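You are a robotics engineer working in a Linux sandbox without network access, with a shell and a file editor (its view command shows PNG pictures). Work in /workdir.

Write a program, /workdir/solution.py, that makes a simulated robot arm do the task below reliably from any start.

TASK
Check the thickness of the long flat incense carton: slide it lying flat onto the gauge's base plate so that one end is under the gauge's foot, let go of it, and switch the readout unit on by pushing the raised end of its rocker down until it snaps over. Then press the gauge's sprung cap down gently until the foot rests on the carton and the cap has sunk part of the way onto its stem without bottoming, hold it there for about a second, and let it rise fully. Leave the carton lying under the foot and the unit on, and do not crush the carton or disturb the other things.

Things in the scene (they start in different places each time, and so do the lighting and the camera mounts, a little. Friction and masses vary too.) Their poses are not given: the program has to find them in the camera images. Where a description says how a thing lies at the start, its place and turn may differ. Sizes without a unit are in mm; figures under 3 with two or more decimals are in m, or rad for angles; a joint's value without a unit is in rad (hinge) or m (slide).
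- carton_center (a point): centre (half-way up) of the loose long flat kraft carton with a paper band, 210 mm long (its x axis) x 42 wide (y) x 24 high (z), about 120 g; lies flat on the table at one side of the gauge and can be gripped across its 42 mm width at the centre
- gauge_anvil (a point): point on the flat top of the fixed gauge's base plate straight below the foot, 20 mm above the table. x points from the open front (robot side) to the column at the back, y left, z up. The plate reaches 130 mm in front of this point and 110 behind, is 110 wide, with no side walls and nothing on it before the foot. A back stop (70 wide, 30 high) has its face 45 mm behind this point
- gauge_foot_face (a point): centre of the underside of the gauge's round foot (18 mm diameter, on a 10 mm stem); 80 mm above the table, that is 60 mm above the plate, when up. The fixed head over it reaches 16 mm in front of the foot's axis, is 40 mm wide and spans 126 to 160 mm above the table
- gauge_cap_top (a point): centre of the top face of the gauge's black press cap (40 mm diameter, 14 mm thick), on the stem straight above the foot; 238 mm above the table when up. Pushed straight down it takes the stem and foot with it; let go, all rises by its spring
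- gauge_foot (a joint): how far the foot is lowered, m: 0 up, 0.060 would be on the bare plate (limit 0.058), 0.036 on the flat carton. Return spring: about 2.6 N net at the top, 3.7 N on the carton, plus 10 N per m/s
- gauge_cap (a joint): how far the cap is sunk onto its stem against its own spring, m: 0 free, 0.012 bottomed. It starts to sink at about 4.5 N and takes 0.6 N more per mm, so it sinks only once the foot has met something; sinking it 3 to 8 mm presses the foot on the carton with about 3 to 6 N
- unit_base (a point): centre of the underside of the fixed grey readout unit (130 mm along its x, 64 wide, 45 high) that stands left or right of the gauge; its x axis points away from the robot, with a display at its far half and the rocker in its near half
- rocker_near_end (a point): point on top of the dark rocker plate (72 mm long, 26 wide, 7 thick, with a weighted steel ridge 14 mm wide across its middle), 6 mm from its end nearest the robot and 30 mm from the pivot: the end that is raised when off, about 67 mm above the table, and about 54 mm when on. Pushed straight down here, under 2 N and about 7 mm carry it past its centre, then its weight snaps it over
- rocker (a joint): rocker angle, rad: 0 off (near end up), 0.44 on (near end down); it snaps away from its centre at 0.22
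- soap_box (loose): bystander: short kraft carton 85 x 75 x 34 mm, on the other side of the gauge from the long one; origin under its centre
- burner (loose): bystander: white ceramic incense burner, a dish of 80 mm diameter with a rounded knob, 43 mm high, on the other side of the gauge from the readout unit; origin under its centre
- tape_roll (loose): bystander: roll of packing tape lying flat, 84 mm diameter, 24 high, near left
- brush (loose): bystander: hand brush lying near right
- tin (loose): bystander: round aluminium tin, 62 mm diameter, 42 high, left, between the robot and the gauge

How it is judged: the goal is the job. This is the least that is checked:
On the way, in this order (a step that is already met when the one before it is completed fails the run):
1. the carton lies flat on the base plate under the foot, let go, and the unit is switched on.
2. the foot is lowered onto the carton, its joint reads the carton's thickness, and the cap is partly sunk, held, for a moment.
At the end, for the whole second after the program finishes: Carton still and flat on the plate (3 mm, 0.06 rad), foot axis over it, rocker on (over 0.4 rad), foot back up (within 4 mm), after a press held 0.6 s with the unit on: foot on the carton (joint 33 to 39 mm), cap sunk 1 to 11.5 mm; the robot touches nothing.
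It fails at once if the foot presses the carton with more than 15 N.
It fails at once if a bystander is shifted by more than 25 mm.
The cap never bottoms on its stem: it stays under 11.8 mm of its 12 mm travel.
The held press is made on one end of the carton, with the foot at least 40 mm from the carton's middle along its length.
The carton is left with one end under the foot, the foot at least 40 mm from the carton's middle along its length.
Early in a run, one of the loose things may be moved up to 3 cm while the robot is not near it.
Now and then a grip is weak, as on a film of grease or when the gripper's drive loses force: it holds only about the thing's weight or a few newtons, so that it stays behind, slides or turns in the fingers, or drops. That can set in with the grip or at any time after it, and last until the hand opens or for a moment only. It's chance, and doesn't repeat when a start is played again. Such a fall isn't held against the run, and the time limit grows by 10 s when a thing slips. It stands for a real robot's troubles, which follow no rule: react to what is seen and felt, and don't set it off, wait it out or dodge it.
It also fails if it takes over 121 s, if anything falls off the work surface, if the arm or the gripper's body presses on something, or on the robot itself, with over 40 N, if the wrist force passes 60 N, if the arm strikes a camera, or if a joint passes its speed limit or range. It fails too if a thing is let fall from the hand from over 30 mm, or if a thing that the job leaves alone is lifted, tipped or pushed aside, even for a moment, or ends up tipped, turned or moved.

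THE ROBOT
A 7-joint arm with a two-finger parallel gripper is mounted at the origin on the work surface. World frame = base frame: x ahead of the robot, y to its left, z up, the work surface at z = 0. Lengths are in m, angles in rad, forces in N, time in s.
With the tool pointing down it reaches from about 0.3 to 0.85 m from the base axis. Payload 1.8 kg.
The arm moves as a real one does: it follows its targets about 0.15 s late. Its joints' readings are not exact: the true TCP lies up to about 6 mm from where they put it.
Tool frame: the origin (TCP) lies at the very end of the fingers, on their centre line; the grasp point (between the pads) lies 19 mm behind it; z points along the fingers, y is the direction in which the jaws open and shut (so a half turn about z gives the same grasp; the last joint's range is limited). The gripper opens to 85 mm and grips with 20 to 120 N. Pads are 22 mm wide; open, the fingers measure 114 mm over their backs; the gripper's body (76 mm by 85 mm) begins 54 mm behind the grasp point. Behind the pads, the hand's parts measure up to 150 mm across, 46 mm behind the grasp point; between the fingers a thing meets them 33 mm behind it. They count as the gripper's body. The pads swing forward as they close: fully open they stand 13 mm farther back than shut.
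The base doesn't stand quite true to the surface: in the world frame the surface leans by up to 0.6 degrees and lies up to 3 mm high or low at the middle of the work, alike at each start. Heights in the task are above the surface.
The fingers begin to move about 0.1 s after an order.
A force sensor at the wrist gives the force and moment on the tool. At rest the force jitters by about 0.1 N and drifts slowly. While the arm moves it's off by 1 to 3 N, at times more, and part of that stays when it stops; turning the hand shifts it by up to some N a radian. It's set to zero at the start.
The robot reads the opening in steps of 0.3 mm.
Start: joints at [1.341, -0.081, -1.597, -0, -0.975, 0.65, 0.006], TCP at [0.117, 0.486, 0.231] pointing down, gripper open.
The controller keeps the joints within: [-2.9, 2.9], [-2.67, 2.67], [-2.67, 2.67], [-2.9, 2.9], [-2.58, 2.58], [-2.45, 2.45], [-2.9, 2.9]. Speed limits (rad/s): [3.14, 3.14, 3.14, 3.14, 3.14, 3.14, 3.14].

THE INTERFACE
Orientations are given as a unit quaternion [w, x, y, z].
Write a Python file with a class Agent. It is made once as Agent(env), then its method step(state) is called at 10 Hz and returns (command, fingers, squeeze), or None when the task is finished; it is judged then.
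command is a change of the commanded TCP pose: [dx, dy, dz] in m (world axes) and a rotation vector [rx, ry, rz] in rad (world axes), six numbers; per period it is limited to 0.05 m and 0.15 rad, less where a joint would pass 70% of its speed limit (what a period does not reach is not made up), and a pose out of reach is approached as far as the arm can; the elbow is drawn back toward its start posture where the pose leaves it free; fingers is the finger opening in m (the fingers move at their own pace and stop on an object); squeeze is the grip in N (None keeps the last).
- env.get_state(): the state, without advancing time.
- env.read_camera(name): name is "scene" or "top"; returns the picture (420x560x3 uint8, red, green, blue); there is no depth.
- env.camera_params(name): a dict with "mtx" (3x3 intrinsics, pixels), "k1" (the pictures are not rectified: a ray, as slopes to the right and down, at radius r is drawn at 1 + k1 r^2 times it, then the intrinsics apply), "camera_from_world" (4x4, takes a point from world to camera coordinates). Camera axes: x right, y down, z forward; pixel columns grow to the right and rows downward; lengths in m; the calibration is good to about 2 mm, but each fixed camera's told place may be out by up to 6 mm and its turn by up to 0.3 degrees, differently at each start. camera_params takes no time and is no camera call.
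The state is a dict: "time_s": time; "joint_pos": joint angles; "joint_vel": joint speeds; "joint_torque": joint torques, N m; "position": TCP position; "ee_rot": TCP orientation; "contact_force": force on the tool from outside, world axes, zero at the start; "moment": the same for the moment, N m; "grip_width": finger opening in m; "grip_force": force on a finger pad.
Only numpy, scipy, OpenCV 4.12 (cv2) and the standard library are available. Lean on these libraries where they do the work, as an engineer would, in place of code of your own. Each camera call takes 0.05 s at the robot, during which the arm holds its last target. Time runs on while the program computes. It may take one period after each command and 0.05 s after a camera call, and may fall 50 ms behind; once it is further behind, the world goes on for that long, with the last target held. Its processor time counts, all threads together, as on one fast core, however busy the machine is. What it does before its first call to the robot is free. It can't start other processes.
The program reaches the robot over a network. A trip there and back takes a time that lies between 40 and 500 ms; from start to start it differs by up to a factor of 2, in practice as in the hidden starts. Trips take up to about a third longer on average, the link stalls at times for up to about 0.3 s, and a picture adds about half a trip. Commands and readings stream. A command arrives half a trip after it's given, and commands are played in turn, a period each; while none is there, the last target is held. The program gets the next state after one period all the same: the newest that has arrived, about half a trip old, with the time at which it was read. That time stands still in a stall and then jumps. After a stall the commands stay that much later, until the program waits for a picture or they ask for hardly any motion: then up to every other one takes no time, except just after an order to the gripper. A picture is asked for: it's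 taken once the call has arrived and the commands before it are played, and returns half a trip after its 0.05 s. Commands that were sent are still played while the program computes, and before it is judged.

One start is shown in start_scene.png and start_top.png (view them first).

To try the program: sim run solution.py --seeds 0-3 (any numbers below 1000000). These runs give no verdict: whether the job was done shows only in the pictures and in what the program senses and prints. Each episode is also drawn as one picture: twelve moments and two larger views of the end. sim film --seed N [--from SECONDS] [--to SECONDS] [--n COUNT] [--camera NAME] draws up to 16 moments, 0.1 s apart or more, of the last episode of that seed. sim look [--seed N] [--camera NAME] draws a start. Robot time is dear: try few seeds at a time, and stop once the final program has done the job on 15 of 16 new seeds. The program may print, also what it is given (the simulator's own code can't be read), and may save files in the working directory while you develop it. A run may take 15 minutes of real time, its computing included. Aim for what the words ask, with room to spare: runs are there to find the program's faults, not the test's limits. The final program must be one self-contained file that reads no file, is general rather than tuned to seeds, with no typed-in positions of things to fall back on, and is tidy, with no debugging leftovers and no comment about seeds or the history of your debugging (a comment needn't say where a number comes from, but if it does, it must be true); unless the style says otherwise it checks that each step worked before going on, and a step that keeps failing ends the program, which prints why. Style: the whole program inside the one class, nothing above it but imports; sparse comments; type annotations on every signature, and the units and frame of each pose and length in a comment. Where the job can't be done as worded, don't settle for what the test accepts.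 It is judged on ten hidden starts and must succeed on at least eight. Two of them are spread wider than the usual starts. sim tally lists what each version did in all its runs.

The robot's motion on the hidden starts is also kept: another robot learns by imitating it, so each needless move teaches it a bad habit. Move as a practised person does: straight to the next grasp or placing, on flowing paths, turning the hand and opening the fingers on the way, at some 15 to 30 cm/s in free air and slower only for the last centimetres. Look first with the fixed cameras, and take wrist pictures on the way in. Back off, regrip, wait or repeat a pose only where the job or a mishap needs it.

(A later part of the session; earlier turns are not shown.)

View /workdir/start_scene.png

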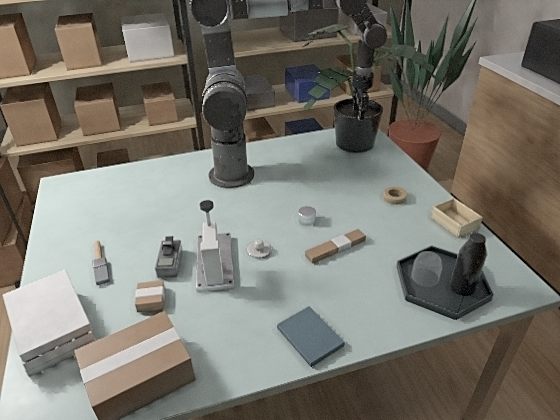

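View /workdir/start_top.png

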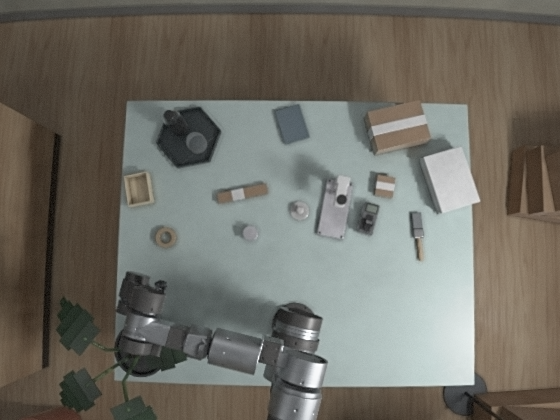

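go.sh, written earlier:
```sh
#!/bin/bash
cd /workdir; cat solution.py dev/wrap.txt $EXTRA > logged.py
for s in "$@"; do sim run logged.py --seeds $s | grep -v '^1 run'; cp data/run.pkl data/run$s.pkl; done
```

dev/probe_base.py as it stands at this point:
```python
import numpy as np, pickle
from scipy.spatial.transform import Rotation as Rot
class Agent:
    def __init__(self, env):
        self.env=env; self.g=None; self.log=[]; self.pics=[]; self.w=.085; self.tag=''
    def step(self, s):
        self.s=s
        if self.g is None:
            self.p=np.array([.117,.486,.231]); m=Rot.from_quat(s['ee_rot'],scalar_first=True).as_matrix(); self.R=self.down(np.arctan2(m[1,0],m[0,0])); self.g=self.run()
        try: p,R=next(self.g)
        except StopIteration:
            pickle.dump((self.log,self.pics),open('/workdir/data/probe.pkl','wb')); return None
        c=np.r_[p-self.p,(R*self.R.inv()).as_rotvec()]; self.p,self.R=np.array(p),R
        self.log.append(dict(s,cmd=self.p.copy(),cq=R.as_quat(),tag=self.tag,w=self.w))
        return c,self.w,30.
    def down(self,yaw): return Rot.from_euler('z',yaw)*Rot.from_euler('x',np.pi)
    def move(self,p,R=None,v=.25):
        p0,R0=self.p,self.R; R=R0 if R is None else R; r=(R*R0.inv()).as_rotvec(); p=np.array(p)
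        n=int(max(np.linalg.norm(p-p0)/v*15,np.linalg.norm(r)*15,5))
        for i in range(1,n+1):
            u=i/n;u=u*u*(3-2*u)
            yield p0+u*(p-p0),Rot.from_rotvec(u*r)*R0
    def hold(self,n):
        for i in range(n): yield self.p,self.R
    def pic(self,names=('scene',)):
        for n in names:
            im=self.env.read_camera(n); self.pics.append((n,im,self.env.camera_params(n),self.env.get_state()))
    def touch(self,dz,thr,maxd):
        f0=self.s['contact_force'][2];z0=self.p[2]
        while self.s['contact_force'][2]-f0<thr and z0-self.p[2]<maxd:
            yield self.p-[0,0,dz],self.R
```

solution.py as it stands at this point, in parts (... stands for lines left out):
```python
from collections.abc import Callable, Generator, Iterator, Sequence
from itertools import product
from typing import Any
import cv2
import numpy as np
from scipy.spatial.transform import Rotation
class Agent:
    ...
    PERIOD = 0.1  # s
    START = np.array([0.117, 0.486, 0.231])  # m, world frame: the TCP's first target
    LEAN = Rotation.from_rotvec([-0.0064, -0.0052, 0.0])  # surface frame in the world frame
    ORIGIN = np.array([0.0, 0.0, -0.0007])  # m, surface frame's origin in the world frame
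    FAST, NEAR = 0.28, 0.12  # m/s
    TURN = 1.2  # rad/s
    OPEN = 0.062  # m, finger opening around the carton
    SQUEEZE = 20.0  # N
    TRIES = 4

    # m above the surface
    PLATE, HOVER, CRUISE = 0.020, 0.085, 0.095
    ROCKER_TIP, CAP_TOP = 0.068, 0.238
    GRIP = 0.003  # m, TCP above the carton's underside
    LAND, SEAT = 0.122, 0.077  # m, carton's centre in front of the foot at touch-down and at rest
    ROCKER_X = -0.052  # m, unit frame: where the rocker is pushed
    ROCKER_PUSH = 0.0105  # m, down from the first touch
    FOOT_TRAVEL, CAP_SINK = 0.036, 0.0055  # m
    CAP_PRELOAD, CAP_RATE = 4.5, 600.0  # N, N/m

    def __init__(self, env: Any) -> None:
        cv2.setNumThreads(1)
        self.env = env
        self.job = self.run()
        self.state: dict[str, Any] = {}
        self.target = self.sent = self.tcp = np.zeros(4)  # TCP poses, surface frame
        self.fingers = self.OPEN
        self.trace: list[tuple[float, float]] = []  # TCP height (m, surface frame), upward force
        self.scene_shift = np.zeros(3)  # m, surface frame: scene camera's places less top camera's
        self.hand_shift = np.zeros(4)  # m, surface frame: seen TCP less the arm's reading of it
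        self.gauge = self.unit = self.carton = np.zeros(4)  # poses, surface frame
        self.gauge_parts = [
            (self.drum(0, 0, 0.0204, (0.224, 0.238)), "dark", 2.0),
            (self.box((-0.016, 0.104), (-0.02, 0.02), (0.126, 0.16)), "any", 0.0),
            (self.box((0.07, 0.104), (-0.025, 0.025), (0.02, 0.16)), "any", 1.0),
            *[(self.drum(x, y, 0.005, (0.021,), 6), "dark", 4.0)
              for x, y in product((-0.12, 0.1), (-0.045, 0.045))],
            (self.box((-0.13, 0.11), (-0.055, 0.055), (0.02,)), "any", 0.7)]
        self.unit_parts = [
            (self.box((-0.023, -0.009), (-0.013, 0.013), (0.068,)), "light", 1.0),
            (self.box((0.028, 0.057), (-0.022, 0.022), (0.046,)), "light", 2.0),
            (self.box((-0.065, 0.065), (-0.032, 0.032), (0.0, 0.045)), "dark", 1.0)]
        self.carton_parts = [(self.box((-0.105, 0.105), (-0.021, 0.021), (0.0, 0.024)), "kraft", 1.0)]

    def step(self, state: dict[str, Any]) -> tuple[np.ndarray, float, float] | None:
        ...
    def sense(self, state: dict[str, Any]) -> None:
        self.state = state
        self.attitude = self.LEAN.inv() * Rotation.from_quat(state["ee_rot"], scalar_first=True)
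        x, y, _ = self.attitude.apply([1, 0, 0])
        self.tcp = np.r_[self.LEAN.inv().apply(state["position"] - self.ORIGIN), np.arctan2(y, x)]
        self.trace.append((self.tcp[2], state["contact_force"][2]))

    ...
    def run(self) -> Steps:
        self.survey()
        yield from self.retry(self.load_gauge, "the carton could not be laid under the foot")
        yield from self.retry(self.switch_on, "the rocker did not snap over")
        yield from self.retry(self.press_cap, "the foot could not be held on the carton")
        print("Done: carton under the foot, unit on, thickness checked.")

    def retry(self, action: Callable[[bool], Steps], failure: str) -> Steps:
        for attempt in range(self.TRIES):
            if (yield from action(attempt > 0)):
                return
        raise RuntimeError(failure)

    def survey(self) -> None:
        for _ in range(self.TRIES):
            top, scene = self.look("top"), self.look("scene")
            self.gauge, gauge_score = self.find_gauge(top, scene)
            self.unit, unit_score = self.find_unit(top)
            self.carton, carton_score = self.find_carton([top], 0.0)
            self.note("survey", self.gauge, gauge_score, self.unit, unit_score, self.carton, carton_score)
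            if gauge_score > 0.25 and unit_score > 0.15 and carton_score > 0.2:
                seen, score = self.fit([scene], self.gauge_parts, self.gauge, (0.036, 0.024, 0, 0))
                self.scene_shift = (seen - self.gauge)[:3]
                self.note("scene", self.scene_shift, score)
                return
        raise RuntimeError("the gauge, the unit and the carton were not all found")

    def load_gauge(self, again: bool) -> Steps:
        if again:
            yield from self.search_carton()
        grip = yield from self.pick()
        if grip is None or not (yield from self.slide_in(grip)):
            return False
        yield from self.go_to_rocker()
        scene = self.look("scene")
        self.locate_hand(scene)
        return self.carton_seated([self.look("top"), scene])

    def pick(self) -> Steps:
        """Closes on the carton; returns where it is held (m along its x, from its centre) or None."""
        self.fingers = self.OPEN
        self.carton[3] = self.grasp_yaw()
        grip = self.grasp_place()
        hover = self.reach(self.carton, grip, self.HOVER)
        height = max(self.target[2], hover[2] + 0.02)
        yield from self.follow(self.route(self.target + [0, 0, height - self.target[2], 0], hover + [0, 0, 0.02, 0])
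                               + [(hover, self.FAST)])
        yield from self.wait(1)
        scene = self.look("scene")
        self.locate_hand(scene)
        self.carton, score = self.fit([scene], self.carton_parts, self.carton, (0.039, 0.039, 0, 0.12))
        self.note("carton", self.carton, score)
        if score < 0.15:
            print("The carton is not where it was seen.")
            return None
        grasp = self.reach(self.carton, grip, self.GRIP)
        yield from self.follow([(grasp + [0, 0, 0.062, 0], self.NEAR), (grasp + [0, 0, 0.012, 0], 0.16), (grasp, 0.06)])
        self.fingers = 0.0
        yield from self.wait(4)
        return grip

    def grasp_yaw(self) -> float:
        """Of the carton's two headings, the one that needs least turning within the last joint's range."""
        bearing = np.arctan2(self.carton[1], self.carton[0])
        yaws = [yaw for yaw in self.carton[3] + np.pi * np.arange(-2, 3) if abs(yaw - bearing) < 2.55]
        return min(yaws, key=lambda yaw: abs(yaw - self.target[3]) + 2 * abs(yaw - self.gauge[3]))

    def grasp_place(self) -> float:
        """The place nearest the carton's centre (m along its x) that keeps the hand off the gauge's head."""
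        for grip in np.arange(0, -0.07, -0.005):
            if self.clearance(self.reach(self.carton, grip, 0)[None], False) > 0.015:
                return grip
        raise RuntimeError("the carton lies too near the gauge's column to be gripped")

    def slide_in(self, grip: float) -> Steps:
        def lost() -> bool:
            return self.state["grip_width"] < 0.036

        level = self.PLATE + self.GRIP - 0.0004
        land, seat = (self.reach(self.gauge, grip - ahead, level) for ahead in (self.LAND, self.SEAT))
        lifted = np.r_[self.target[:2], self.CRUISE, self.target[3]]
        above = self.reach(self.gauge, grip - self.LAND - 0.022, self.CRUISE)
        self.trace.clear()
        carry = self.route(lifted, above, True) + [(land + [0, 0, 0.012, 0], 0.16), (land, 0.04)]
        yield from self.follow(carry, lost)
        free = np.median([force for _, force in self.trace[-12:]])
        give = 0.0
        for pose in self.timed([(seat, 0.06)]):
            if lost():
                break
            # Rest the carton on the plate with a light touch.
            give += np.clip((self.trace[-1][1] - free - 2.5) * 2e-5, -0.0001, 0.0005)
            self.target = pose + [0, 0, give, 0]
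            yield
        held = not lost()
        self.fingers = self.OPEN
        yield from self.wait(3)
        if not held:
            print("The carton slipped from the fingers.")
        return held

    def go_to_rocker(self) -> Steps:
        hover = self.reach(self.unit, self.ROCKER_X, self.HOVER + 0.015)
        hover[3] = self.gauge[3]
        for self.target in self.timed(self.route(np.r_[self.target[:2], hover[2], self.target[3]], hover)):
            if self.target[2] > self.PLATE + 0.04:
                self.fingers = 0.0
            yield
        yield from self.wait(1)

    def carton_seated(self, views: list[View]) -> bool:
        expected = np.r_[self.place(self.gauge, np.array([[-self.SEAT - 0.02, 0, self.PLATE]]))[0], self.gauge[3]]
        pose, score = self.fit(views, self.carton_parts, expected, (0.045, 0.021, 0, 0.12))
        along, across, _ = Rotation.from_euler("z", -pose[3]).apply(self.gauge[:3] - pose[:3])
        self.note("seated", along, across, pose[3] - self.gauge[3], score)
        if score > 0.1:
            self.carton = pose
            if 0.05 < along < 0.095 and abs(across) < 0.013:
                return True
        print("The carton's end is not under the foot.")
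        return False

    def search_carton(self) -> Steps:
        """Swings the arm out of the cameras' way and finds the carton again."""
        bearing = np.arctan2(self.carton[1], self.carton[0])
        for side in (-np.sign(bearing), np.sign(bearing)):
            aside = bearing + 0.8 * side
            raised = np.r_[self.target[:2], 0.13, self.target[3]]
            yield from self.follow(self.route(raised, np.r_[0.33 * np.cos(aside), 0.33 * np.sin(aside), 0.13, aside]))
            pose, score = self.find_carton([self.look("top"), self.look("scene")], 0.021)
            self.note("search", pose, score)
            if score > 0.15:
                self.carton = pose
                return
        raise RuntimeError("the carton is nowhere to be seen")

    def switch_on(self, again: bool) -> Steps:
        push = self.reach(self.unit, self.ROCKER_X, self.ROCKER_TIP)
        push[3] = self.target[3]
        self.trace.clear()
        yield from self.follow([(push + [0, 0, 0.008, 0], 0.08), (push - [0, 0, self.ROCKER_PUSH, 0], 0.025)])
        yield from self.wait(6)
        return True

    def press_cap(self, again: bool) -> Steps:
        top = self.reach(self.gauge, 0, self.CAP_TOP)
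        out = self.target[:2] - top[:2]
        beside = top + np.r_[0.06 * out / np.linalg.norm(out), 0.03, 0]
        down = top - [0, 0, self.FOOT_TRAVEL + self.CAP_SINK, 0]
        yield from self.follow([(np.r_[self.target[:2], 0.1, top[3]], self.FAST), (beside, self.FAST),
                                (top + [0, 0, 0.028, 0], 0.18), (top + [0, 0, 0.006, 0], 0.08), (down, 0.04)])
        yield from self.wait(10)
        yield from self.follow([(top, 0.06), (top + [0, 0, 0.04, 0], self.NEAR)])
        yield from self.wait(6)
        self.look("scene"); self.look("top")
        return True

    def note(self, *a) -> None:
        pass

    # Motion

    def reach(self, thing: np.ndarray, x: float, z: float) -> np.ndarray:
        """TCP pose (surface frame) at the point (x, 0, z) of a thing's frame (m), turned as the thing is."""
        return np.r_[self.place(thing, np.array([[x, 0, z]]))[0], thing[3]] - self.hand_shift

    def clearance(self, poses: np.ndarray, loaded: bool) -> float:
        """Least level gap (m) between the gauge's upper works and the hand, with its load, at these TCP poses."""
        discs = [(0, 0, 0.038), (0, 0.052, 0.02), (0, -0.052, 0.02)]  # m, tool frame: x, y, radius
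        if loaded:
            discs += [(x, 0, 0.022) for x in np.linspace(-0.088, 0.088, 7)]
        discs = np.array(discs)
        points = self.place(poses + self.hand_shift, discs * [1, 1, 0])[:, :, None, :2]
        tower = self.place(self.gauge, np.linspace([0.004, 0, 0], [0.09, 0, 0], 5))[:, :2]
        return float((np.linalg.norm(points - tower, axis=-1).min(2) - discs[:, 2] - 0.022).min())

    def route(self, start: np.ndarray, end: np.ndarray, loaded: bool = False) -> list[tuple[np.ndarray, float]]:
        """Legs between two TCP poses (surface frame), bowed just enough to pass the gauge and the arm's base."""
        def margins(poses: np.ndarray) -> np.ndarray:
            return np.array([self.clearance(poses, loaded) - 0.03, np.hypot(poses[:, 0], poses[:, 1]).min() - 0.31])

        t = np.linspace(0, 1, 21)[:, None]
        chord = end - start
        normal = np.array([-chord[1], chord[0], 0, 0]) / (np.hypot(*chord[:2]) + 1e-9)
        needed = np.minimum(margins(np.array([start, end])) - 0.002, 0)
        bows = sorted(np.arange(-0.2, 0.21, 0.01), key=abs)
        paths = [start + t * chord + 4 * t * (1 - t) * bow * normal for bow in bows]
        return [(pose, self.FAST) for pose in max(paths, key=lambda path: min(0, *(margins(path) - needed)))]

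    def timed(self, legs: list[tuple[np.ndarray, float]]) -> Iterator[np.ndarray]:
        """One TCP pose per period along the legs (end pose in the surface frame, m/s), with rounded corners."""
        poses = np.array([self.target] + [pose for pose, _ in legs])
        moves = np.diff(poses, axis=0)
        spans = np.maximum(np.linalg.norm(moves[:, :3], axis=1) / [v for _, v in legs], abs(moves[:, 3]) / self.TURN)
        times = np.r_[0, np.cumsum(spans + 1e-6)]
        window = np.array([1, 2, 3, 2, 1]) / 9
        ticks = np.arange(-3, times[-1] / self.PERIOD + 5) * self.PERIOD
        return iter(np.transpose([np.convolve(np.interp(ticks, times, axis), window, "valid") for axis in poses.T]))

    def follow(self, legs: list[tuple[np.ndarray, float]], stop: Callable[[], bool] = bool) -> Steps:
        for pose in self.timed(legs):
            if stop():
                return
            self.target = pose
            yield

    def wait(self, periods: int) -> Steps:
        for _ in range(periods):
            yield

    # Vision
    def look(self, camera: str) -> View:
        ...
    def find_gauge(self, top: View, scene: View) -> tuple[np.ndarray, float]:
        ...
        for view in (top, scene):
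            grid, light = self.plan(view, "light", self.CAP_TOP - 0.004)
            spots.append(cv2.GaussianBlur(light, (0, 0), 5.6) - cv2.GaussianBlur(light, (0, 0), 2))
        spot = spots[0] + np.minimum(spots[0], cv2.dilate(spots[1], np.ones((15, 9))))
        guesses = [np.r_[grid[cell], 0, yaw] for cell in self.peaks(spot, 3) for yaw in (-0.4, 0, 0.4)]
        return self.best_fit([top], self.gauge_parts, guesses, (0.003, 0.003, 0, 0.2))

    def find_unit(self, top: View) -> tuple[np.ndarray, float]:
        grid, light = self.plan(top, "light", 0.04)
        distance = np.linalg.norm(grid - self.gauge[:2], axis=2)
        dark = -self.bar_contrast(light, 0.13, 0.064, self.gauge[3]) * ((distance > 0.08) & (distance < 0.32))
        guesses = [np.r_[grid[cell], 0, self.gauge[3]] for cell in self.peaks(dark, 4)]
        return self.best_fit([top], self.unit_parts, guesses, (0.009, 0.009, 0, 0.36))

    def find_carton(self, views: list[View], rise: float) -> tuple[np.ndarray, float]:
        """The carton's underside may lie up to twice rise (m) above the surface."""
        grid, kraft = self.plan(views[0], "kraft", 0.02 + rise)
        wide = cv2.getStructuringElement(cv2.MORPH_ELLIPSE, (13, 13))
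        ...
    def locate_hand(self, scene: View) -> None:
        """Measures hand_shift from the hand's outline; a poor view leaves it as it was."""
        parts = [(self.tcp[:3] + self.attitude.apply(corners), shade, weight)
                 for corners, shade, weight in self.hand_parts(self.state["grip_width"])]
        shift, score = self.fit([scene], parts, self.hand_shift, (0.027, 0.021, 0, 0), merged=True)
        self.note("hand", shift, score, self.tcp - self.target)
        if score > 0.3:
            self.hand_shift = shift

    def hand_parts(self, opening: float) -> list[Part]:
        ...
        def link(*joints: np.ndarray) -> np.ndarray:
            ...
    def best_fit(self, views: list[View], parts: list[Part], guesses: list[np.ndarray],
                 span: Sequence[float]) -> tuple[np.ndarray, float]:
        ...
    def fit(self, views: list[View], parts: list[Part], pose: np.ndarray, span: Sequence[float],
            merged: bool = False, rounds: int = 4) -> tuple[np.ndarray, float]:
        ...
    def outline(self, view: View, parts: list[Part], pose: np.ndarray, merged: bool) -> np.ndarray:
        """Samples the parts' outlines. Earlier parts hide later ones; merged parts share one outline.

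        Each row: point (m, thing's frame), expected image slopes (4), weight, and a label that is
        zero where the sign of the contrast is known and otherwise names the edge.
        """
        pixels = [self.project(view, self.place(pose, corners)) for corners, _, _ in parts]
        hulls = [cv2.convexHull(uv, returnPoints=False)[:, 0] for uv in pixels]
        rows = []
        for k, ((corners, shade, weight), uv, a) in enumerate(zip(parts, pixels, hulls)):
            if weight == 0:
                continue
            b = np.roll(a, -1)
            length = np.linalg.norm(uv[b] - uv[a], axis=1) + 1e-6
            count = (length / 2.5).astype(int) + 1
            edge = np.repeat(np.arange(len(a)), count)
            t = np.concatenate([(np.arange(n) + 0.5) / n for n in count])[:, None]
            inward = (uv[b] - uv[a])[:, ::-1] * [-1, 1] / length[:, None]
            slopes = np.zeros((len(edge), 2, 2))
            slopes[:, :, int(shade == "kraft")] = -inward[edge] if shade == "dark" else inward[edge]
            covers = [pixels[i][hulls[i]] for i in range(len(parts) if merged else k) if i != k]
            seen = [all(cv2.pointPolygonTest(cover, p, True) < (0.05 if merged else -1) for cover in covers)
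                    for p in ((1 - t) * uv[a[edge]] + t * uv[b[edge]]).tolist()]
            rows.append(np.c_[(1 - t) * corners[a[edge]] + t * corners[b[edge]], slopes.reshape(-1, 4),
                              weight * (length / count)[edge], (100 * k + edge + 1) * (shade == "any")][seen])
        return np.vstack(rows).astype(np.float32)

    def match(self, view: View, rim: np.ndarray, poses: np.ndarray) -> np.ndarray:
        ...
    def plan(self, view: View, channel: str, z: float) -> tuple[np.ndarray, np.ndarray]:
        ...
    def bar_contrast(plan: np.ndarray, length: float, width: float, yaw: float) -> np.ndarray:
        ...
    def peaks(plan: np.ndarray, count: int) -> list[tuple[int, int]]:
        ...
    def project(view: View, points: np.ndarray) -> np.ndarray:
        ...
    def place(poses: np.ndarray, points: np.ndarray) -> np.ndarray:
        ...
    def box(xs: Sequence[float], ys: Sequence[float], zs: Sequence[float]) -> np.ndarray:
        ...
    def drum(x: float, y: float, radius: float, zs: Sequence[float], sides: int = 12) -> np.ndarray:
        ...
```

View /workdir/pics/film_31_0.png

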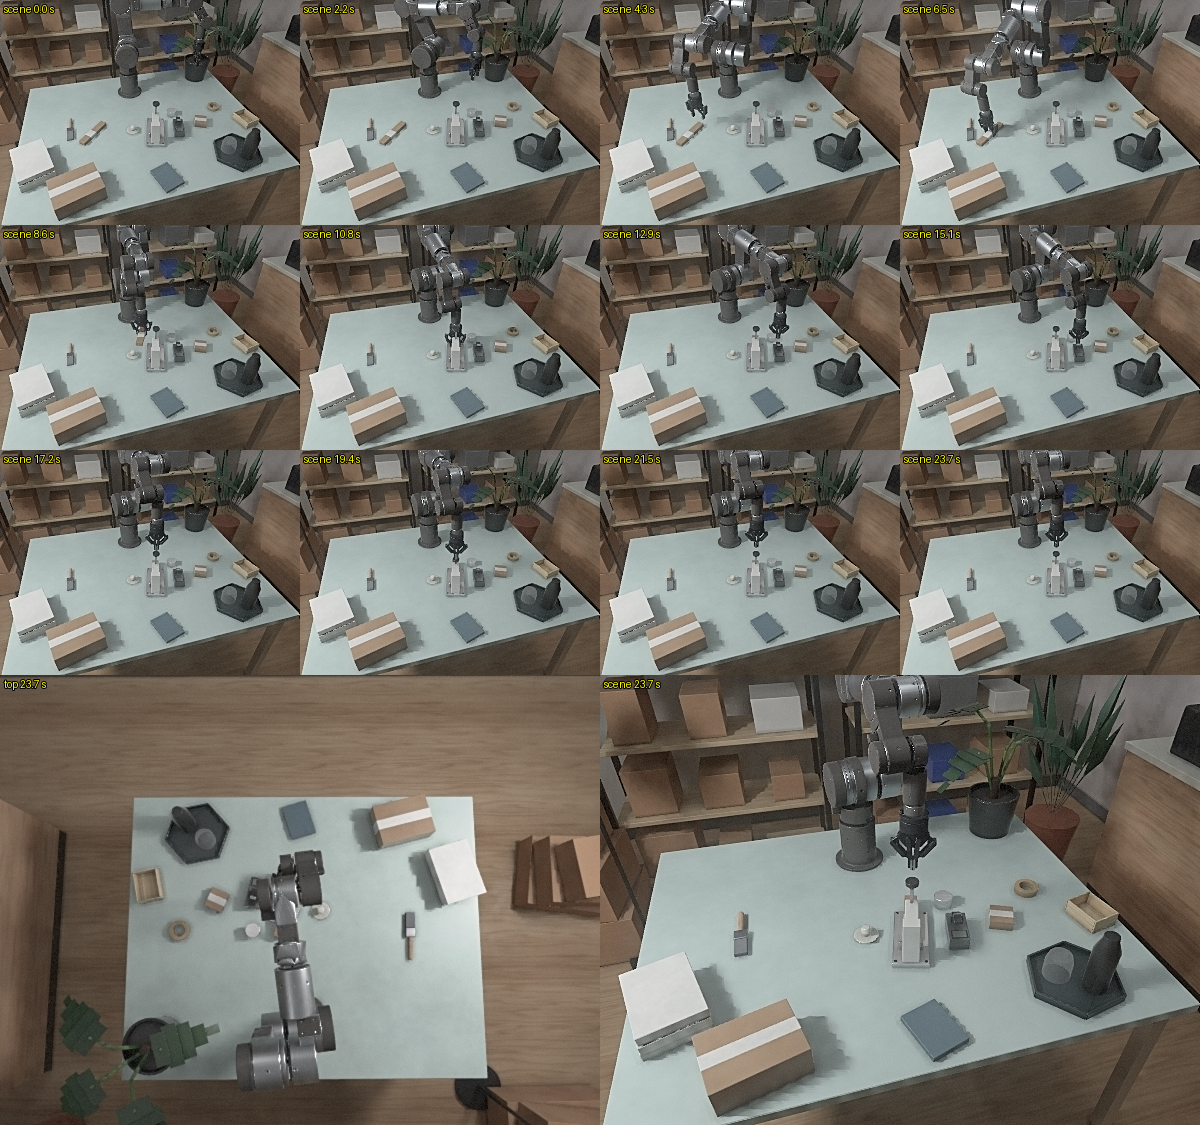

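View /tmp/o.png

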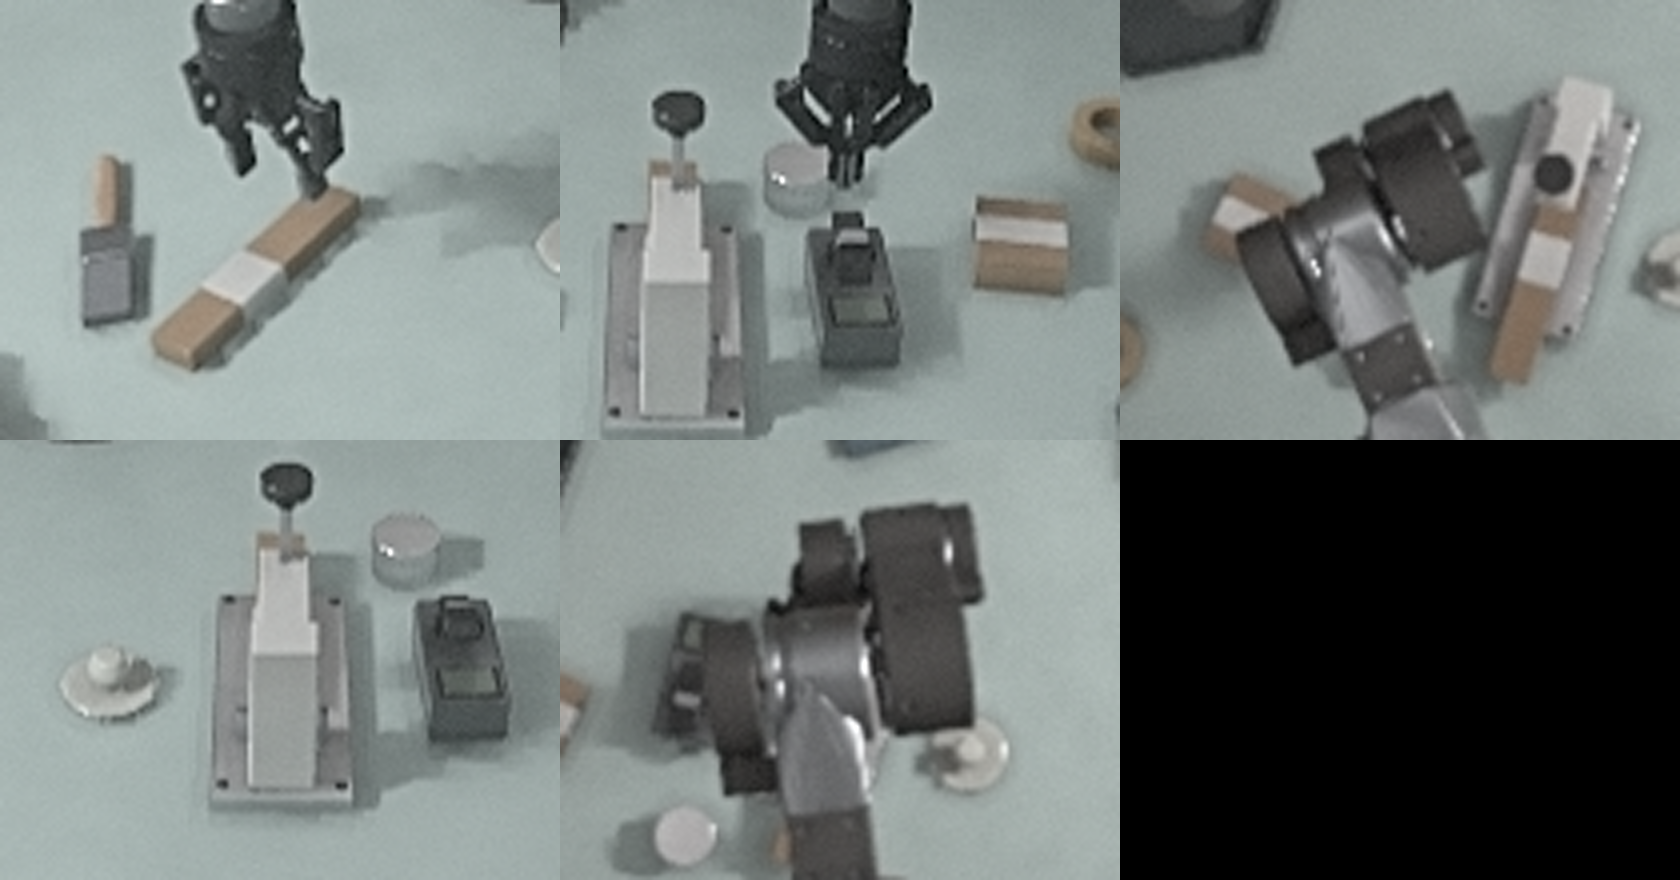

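```bash
cd /workdir; python -c "
import pickle
log,_=pickle.load(open('data/run0.pkl','rb'))
print([(round(l['tcp'][2]*1e3,1),round(l['grip_force'],3)) for l in log if l['tag'] in('switch_on','press_cap')])
"
```

```text
[(np.float64(100.3), 0.0), (np.float64(100.3), 0.0), (np.float64(100.3), 0.0), (np.float64(100.3), 0.0), (np.float64(100.1), 0.0), (np.float64(99.5), 0.0), (np.float64(97.9), 0.0), (np.float64(93.0), 0.0), (np.float64(85.4), 0.0), (np.float64(79.0), 0.0), (np.float64(74.5), 0.0), (np.float64(71.6), 0.0), (np.float64(68.8), 0.0), (np.float64(66.3), 0.106), (np.float64(63.7), 0.052), (np.float64(61.5), 0.019), (np.float64(59.5), 0.0), (np.float64(58.6), 0.0), (np.float64(58.1), 0.0), (np.float64(57.9), 0.0), (np.float64(57.9), 0.0), (np.float64(57.9), 0.0), (np.float64(57.8), 0.0), (np.float64(57.8), 0.0), (np.float64(57.8), 0.0), (np.float64(57.8), 0.0), (np.float64(58.2), 0.0), (np.float64(66.2), 0.0), (np.float64(85.2), 0.0), (np.float64(112.3), 0.0), (np.float64(137.3), 0.0), (np.float64(161.2), 0.0), (np.float64(184.6), 0.0), (np.float64(206.1), 0.0), (np.float64(230.2), 0.0), (np.float64(248.5), 0.0), (np.float64(259.4), 0.0), (np.float64(263.4), 0.0), (np.float64(267.5), 0.0), (np.float64(265.3), 0.0), (np.float64(262.0), 0.0), (np.float64(257.6), 0.0), (np.float64(248.5), 0.0), (np.float64(242.6), 0.0), (np.float64(237.8), 0.535), (np.float64(234.0), 1.584), (np.float64(230.0), 1.655), (np.float64(225.2), 1.713), (np.float64(221.1), 1.769), (np.float64(217.0), 1.828), (np.float64(212.9), 1.887), (np.float64(208.9), 1.944), (np.float64(205.0), 1.988), (np.float64(201.8), 2.003), (np.float64(199.4), 2.931), (np.float64(198.1), 3.292), (np.float64(197.6), 3.437), (np.float64(197.5), 3.472), (np.float64(197.5), 3.477), (np.float64(197.5), 3.478), (np.float64(197.5), 3.48), (np.float64(197.5), 3.481), (np.float64(197.5), 3.482), (np.float64(197.4), 3.483), (np.float64(197.4), 3.485), (np.float64(197.4), 3.486), (np.float64(197.4), 3.486), (np.float64(197.4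), 3.486), (np.float64(197.4), 3.486), (np.float64(197.7), 3.4), (np.float64(200.3), 2.574), (np.float64(204.9), 1.457), (np.float64(213.3), 1.229), (np.float64(221.8), 1.175), (np.float64(228.7), 1.07), (np.float64(237.5), 0.871), (np.float64(246.8), 0.0), (np.float64(257.4), 0.0), (np.float64(266.4), 0.0), (np.float64(273.6), 0.0), (np.float64(276.8), 0.0), (np.float64(277.6), 0.0), (np.float64(277.8), 0.0)]
```

```bash
cd /workdir; python - <<'E'
s=open('solution.py').read()
a=s.index('    def survey('); b=s.index('    # Motion')
s=s[:a]+'''    def survey(self) -> None:
        for _ in range(self.TRIES):
            top, scene = self.look("top"), self.look("scene")
            gauge, gauge_score = self.find_gauge(top, scene)
            seen, _ = self.fit([scene], self.gauge_parts, gauge, (0.036, 0.024, 0, 0))
            shift = (seen - gauge)[:3]
            scene["extrinsics"][:3, 3] += scene["extrinsics"][:3, :3] @ shift
            unit, unit_score = self.find_unit([top, scene], gauge)
            carton, carton_score = self.find_carton([top, scene], 0.0)
            if gauge_score > 0.25 and unit_score > 0.15 and carton_score > 0.15:
                self.gauge, self.unit, self.carton, self.scene_shift = gauge, unit, carton, shift
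                self.screens = [self.place(gauge, corners) for corners, _, _ in self.gauge_parts[:3]]
                return
        raise RuntimeError("the gauge, the unit and the carton were not all found")

    def load_gauge(self) -> Steps:
        """Ends above the rocker, from where the carton can be seen."""
        if self.astray:
            yield from self.search_carton()
        grip = yield from self.pick()
        if grip is None or not (yield from self.slide_in(grip)):
            return False
        scene = yield from self.hover_at_rocker()
        if self.carton_seated([scene]) or self.carton_seated([self.look("top"), scene]):
            return True
        print("The carton's end is not under the foot.")
        return False

    def pick(self) -> Steps:
        """Closes on the carton; returns where it is held (m along its x, from its centre) or None."""
        self.fingers = self.OPEN
        self.carton[3] = self.grasp_yaw()
        hover = self.reach(self.carton, self.grasp_place(), self.HOVER)
        above = hover + [0, 0, 0.02, 0]
        yield from self.follow(self.route(self.raised(above[2]), above) + [(hover, self.FAST)])
        yield from self.wait(1)
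        scene = self.look("scene")
        self.locate_hand(scene)
        pose, score = self.fit([scene], self.carton_parts, self.carton, (0.039, 0.039, 0, 0.12))
        if score < 0.15:
            print("The carton is no longer where it was seen.")
            self.astray = True
            return None
        self.carton, grip = pose, self.grasp_place()
        grasp = self.reach(self.carton, grip, self.GRIP)
        yield from self.follow([(grasp + [0, 0, 0.062, 0], self.NEAR), (grasp + [0, 0, 0.015, 0], 0.15), (grasp, 0.06)])
        self.fingers = 0.0
        yield from self.wait(4)
        return grip

    def grasp_yaw(self) -> float:
        """Of the carton's two headings, the one that needs least turning within the last joint's range."""
        bearing = np.arctan2(self.carton[1], self.carton[0])
        yaws = [yaw for yaw in self.carton[3] + np.pi * np.arange(-2, 3) if abs(yaw - bearing) < 2.55]
        return min(yaws, key=lambda yaw: abs(yaw - self.target[3]) + 2 * abs(yaw - self.gauge[3]))

    def grasp_place(self) -> float:
        """The place nearest the carton's centre (m along its x) that keeps the hand off the gauge's head."""
        for grip in np.arange(0, -0.07, -0.005):
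            if self.clearance(self.reach(self.carton, grip, 0)[None], False) > 0.015:
                return grip
        raise RuntimeError("the carton lies too near the gauge's column to be gripped")

    def slide_in(self, grip: float) -> Steps:
        """Carries the carton, held at grip (m along its x), onto the plate, slides it home and lets go."""
        grasp = self.target
        land, seat = (self.reach(self.gauge, grip - ahead, self.PLATE + self.GRIP) for ahead in (self.LAND, self.SEAT))
        above = self.reach(self.gauge, grip - self.LAND - 0.022, self.CRUISE)
        carry = [(grasp + [0, 0, 0.015, 0], self.NEAR), *self.route(self.raised(self.CRUISE), above, True),
                 (land + [0, 0, 0.014, 0], 0.16), (land, 0.05)]
        self.trace = self.trace[-1:]
        lift = 0.0
        for pose in self.timed(carry):
            if self.slipped():
                break
            # The arm stops a little short of a low target, and so holds the carton that much higher up.
            lift = np.clip(self.trace[:, 0].min() - grasp[2], 0, 0.002)
            self.target = pose + [0, 0, lift, 0]
            yield
        free = np.median(self.trace[-12:, 1])
        for pose in self.timed([(seat + [0, 0, lift, 0], 0.06)]):
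            if self.slipped():
                break
            self.target = np.r_[pose[:2], self.target[2], pose[3]]
            self.target[2] += np.clip((self.trace[-1, 1] - free - 2.5) * 2e-5, -0.00005, 0.0005)
            yield
        held = not self.slipped()
        self.fingers = self.OPEN
        if held:
            yield from self.wait(3)
        else:
            print("The carton slipped from the fingers.")
            self.astray = np.linalg.norm(self.tcp[:2] - grasp[:2]) > 0.04
        return held

    def slipped(self) -> bool:
        return self.state["grip_width"] < 0.036

    def carton_seated(self, views: list[View]) -> bool:
        expected = np.r_[self.place(self.gauge, np.array([[-self.SEAT - 0.015, 0, self.PLATE]]))[0], self.gauge[3]]
        turn = 0.12 * (len(views) > 1)
        self.carton, score = self.fit(views, self.carton_parts, expected, (0.045, 0.021, 0, turn))
        self.astray = score < 0.14
        along, across, _ = Rotation.from_euler("z", -self.carton[3]).apply(self.gauge[:3] - self.carton[:3])
        return not self.astray and 0.05 < along < 0.094 and abs(across) < 0.013

    def search_carton(self) -> Steps:
        """Swings the arm out of the cameras' way and finds the carton again."""
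        bearing = np.arctan2(self.target[1], self.target[0])
        for side in (-np.sign(bearing), np.sign(bearing)):
            aside = bearing + 0.8 * side
            yield from self.follow(self.route(self.raised(0.13), np.r_[0.33 * np.cos(aside), 0.33 * np.sin(aside), 0.13, aside]))
            pose, score = self.find_carton([self.look("top"), self.look("scene")], 0.021)
            if score > 0.15:
                self.carton, self.astray = pose, False
                return
        raise RuntimeError("the carton is nowhere to be seen")

    def hover_at_rocker(self) -> Steps:
        """Shuts the fingers on the way; returns the scene picture taken there."""
        hover = np.r_[self.reach(self.unit, self.ROCKER_X, self.HOVER + 0.015)[:3], self.gauge[3]]
        above = self.raised(hover[2])
        for self.target in self.timed([*self.route(above, np.r_[hover[:2], above[2], hover[3]]), (hover, self.FAST)]):
            if self.target[2] > self.PLATE + 0.04:
                self.fingers = 0.0
            yield
        yield from self.wait(1)
        scene = self.look("scene")
        self.locate_hand(scene)
        return scene

    def switch_on(self) -> Steps:
        """Ends above the cap; the readings of the push come in on the way there."""
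        tip = np.r_[self.reach(self.unit, self.ROCKER_X, self.ROCKER_TIP)[:3], self.gauge[3]]
        down = tip - [0, 0, self.ROCKER_PUSH + 0.0015 * self.attempt, 0]
        self.trace = self.trace[-1:]
        yield from self.follow([(tip + [0, 0, 0.007, 0], 0.09), (down, 0.025)])
        yield from self.wait(1)
        above = self.reach(self.gauge, 0, self.CAP_TOP + 0.022)
        out = tip[:2] - above[:2]
        beside = above + np.r_[0.055 * out / np.linalg.norm(out), 0.008, 0]
        yield from self.follow([(self.raised(0.1), 0.2), (beside, self.FAST), (above, 0.2)])
        height, _, pad = self.trace.T
        bottom = height.argmin()
        # Past its centre the rocker runs from the fingers, or else stands against its stop.
        if pad.max() > 0.005 and height[bottom] < self.ROCKER_TIP - 0.008 and not 0.005 < pad[bottom] < 0.2:
            return True
        print("The rocker was not felt to snap over.")
        yield from self.hover_at_rocker()
        return False

    def press_cap(self) -> Steps:
        if self.attempt:
            self.locate_hand(self.look("scene"))
        top = self.reach(self.gauge, 0, self.CAP_TOP)
        stroke = self.FOOT_TRAVEL + self.CAP_SINK
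        self.trace = self.trace[-1:]
        for pose in self.timed([(top + [0, 0, 0.006, 0], 0.07), (top - [0, 0, 0.004, 0], 0.03),
                                (top - [0, 0, stroke, 0], 0.04)]):
            touched = self.trace[self.trace[:, 2] > 0.1, 0]
            self.target = np.r_[pose[:2], max(pose[2], touched.max(initial=0) - stroke), pose[3]]
            yield
        free = np.median(self.trace[self.trace[:, 2] <= 0.1, 1])
        held = yield from self.hold_cap(free)
        self.trace = self.trace[-1:]
        yield from self.follow([(top, 0.07), (top + [0, 0, 0.035, 0], self.NEAR)])
        yield from self.arrive(0)
        height, _, pad = self.trace.T
        risen = np.all(pad[height < self.CAP_TOP - 0.008] > 0.1)
        if not (held and risen):
            print("The cap did not rise with the fingers." if held else "The cap did not sink as it should.")
        return held and risen

    def hold_cap(self, free: float) -> Steps:
        """Holds the cap partly sunk, read from its spring's force above free (N)."""
        for _ in range(3):
            yield from self.arrive(7)
            force = self.trace[-2:, 1].mean() - free
            sink = (force - self.CAP_PRELOAD) / self.CAP_RATE
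            if 0.003 < sink < 0.008:
                return True
            if force < 1.5:
                break
            yield from self.follow([(self.target + [0, 0, max(sink - self.CAP_SINK, -0.004), 0], 0.02)])
        return False

'''+s[b:]
s=s.replace('''    def retry(self, action: Callable[[bool], Steps], failure: str) -> Steps:
        for attempt in range(self.TRIES):
            if (yield from action(attempt > 0)):''','''    def retry(self, action: Callable[[], Steps], failure: str) -> Steps:
        for self.attempt in range(self.TRIES):
            if (yield from action()):''')
s=s.replace('''        self.trace: list[tuple[float, float]] = []  # TCP height (m, surface frame), upward force
''','''        self.attitude = Rotation.identity()  # tool frame in the surface frame
        self.trace = np.zeros((0, 3))  # rows: TCP height (m, surface frame), upward force, pad force
        self.attempt = 0
        self.astray = False  # the carton's place is not known
        self.screens: list[np.ndarray] = []  # corners (m, surface frame) of solids that hide things
''')
s=s.replace('''self.trace.append((self.tcp[2], state["contact_force"][2]))''','''self.trace = np.vstack([self.trace, [self.tcp[2], state["contact_force"][2], state["grip_force"]]])''')
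s=s.replace('''    def follow(self, legs: list[tuple[np.ndarray, float]], stop: Callable[[], bool] = bool) -> Steps:
        for pose in self.timed(legs):
            if stop():
                return
            self.target = pose
            yield
''','''    def follow(self, legs: list[tuple[np.ndarray, float]]) -> Steps:
        for self.target in self.timed(legs):
            yield

    def arrive(self, periods: int) -> Steps:
        """Stays for at least this many periods, and until the readings show the hand at its target's height."""
        for k in range(periods + 20):
            if k >= periods and np.all(abs(self.trace[-2:, 0] - self.target[2]) < 0.002):
                return
            yield
''')
s=s.replace('''    def clearance(''','''    def raised(self, z: float) -> np.ndarray:
        """The present target, lifted to at least height z (m, surface frame)."""
        return np.r_[self.target[:2], max(self.target[2], z), self.target[3]]

    def clearance(''')
s=s.replace('''    def find_unit(self, top: View) -> tuple[np.ndarray, float]:
        grid, light = self.plan(top, "light", 0.04)
        distance = np.linalg.norm(grid - self.gauge[:2], axis=2)
        dark = -self.bar_contrast(light, 0.13, 0.064, self.gauge[3]) * ((distance > 0.08) & (distance < 0.32))
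        guesses = [np.r_[grid[cell], 0, self.gauge[3]] for cell in self.peaks(dark, 4)]
        return self.best_fit([top], self.unit_parts''','''    def find_unit(self, views: list[View], gauge: np.ndarray) -> tuple[np.ndarray, float]:
        """Starts from dark oblongs near the gauge's pose (surface frame)."""
        grid, light = self.plan(views[0], "light", 0.04)
        distance = np.linalg.norm(grid - gauge[:2], axis=2)
        dark = -self.bar_contrast(light, 0.13, 0.064, gauge[3]) * ((distance > 0.08) & (distance < 0.32))
        guesses = [np.r_[grid[cell], 0, gauge[3]] for cell in self.peaks(dark, 4)]
        return self.best_fit(views, self.unit_parts''')
s=s.replace('''        self.note("hand", shift, score, self.tcp - self.target)\n''','')
s=s.replace('''        rows = []
        for k, ((corners''','''        screens = [cv2.convexHull(self.project(view, corners)) for corners in self.screens if not merged]
        rows = []
        for k, ((corners''')
s=s.replace("covers = [pixels[i]","covers = screens + [pixels[i]")
s=s.replace("ROCKER_PUSH = 0.0105","ROCKER_PUSH = 0.011").replace("0.036, 0.0055  # m","0.036, 0.006  # m")
open('solution.py','w').write(s)
w=open('dev/wrap.txt').read()
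w=w.replace("    def step(self,s):","""    def survey(self):
        super().survey(); self.note('survey',self.gauge,self.unit,self.carton,self.scene_shift)
    def carton_seated(self,views):
        r=super().carton_seated(views); self.note('seated',r,Rotation.from_euler("z", -self.carton[3]).apply(self.gauge[:3] - self.carton[:3])[:2]); return r
    def step(self,s):""")
w=w.replace("""            self.note('end; min grip force', min([l['grip_force'] for l in self.log if l['tag']=='slide_in'][6:-3] or [0]))
""","""            L=self.log; gf=np.array([l['grip_force'] for l in L if l['tag']=='slide_in'][10:-3] or [0])
            fz=lambda *t:max([l['contact_force'][2] for l in L if l['tag'] in t] or [0])
            rk=[(l['tcp'][2],l['grip_force']) for l in L if l['tag']=='switch_on'] or [(0,0)]
            hc=[l for l in L if l['tag']=='hold_cap'] or L
            self.note('end grip',gf.min(),'slideF',float(max([l['contact_force'][2] for l in L if l['tag']=='slide_in'][-16:] or [0])),'rocker low',min(rk)[0],[(round(z*1e3,1),round(f,2)) for z,f in rk if f>0],'cap z',hc[-1]['tcp'][2],'pad',hc[-1]['grip_force'],'n',len(hc))
            print('scores',[ (n,round(x,2)) for n,x in self.sc])
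            if getattr(self,'final',True): self.look('scene')
""")
w=w.replace("'follow','wait')","'follow','wait','arrive')").replace("self.pics=[]\n","self.pics=[]; self.sc=[]\n")
w=w.replace("        if rounds>1 and len(self.log)>0:","        if rounds>1 and not self.log: self.sc.append((parts[0][1],r[1]))\n        if rounds>1 and len(self.log)>0:")
open('dev/wrap.txt','w').write(w)
E
dev/go.sh 1 3 14 18
```

```text
seed 1: ran (20.85 s, 0.09 s of it while the program computed)
  peaks (forces smoothed over 0.04 s; joint_speed as a share of its limit): {'wrist_N': 20.14, 'joint_speed': 0.2}
  printed:
    0.7 survey [0.5885 0.003  0.     0.265 ] [0.5147 0.1278 0.     0.255 ] [0.5576 0.3623 0.     1.2231] [ 0.0146 -0.0131  0.    ]
    3.5 fit hand 1 from [0. 0. 0. 0.] by [-0.0158  0.0094  0.      0.    ] 0.9043
    3.5 fit kraft 1 from [0.5576 0.3623 0.     1.2231] by [-0.0034  0.0004  0.      0.    ] 0.3542
    11.4 fit hand 1 from [-0.0158  0.0094  0.      0.    ] by [0.0026 0.0011 0.     0.    ] 0.845
    11.4 fit kraft 1 from [ 0.4997 -0.0211  0.02    0.265 ] by [0.0026 0.0075 0.     0.    ] 0.353
    11.4 seated True [ 0.0875 -0.0066]
    Done: carton under the foot, unit on, thickness checked.
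    19.0 end grip 21.2406 slideF 18.7525 rocker low 0.0575 [(67.8, 0.26), (65.6, 0.1), (62.5, 0.04)] cap z 0.1972 pad 3.5692 n 7
    scores [('dark', 0.53), ('dark', 0.61), ('light', 0.42), ('kraft', 0.34)]
seed 1 drawn, picture: /workdir/pics/film_32_1.png
seed 3: ran (20.83 s, 0.1 s of it while the program computed)
  peaks (forces smoothed over 0.04 s; joint_speed as a share of its limit): {'wrist_N': 21.67, 'joint_speed': 0.2}
  printed:
    0.8 survey [0.4908 0.0154 0.     0.05  ] [ 0.452   0.1528  0.     -0.025 ] [0.4365 0.4204 0.     0.9367] [0.0067 0.0037 0.    ]
    3.2 fit hand 1 from [0. 0. 0. 0.] by [-0.0109 -0.009   0.      0.    ] 0.912
    3.2 fit kraft 1 from [0.4365 0.4204 0.     0.9367] by [ 0.0004 -0.0019  0.      0.005 ] 0.3301
    11.1 fit hand 1 from [-0.0109 -0.009   0.      0.    ] by [0.0034 0.     0.     0.    ] 0.9455
    11.1 fit kraft 1 from [0.3989 0.0108 0.02   0.05  ] by [0.018 0.    0.    0.   ] 0.2581
    11.1 seated True [0.074  0.0009]
    Done: carton under the foot, unit on, thickness checked.
    18.9 end grip 21.3873 slideF 20.3909 rocker low 0.0574 [(68.1, 0.13), (65.5, 0.1), (63.0, 0.05), (60.8, 0.01)] cap z 0.1971 pad 3.5945 n 7
    scores [('dark', 0.52), ('dark', 0.61), ('light', 0.38), ('kraft', 0.33)]
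seed 3 drawn, picture: /workdir/pics/film_33_3.png
seed 14: ran (21.33 s, 0.07 s of it while the program computed)
  peaks (forces smoothed over 0.04 s; joint_speed as a share of its limit): {'wrist_N': 15.36, 'joint_speed': 0.18}
  printed:
    0.8 survey [ 0.6015 -0.1191  0.      0.215 ] [ 0.5986 -0.2589  0.      0.13  ] [0.5557 0.2896 0.     0.7404] [ 0.0038 -0.0004  0.    ]
    3.7 fit hand 1 from [0. 0. 0. 0.] by [-0.0131  0.0019  0.      0.    ] 0.9032
    3.7 fit kraft 1 from [0.5557 0.2896 0.     0.7404] by [-0.0015 -0.0011  0.     -0.01  ] 0.2868
    11.7 fit hand 1 from [-0.0131  0.0019  0.      0.    ] by [0.0056 0.0034 0.     0.    ] 0.8653
    11.7 fit kraft 1 from [ 0.5116 -0.1388  0.02    0.215 ] by [0.0195 0.0071 0.     0.    ] 0.2556
    11.7 seated True [ 0.0714 -0.0028]
    Done: carton under the foot, unit on, thickness checked.
    19.4 end grip 21.1724 slideF 14.6678 rocker low 0.0574 [(66.0, 0.14), (63.4, 0.05), (61.1, 0.01)] cap z 0.1972 pad 3.5691 n 7
    scores [('dark', 0.45), ('dark', 0.65), ('light', 0.31), ('kraft', 0.32)]
seed 14 drawn, picture: /workdir/pics/film_34_14.png
seed 18: ran (24.06 s, 0.09 s of it while the program computed)
  peaks (forces smoothed over 0.04 s; joint_speed as a share of its limit): {'wrist_N': 19.39, 'joint_speed': 0.31}
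  printed:
    0.9 survey [ 0.5204  0.0008  0.     -0.255 ] [ 0.4621 -0.1295  0.     -0.23  ] [ 0.5849 -0.4028  0.      0.2813] [ 0.0131 -0.0008  0.    ]
    5.9 fit hand 1 from [0. 0. 0. 0.] by [-0.0056  0.0116  0.      0.    ] 0.8398
    5.9 fit kraft 1 from [ 0.5849 -0.4028  0.      0.2813] by [0.0082 0.033  0.     0.025 ] 0.2872
    14.3 fit hand 1 from [-0.0056  0.0116  0.      0.    ] by [ 0.0011 -0.0034  0.      0.    ] 0.8569
    14.3 fit kraft 1 from [ 0.4313  0.024   0.02   -0.255 ] by [ 0.0064 -0.006   0.      0.    ] 0.2872
    14.3 seated True [0.0843 0.0042]
    Done: carton under the foot, unit on, thickness checked.
    22.1 end grip 20.7257 slideF 18.0508 rocker low 0.0574 [(67.1, 0.16), (64.4, 0.08), (61.9, 0.03)] cap z 0.1971 pad 3.5874 n 7
    scores [('dark', 0.54), ('dark', 0.58), ('light', 0.39), ('kraft', 0.31)]
seed 18 drawn, picture: /workdir/pics/film_35_18.png
```

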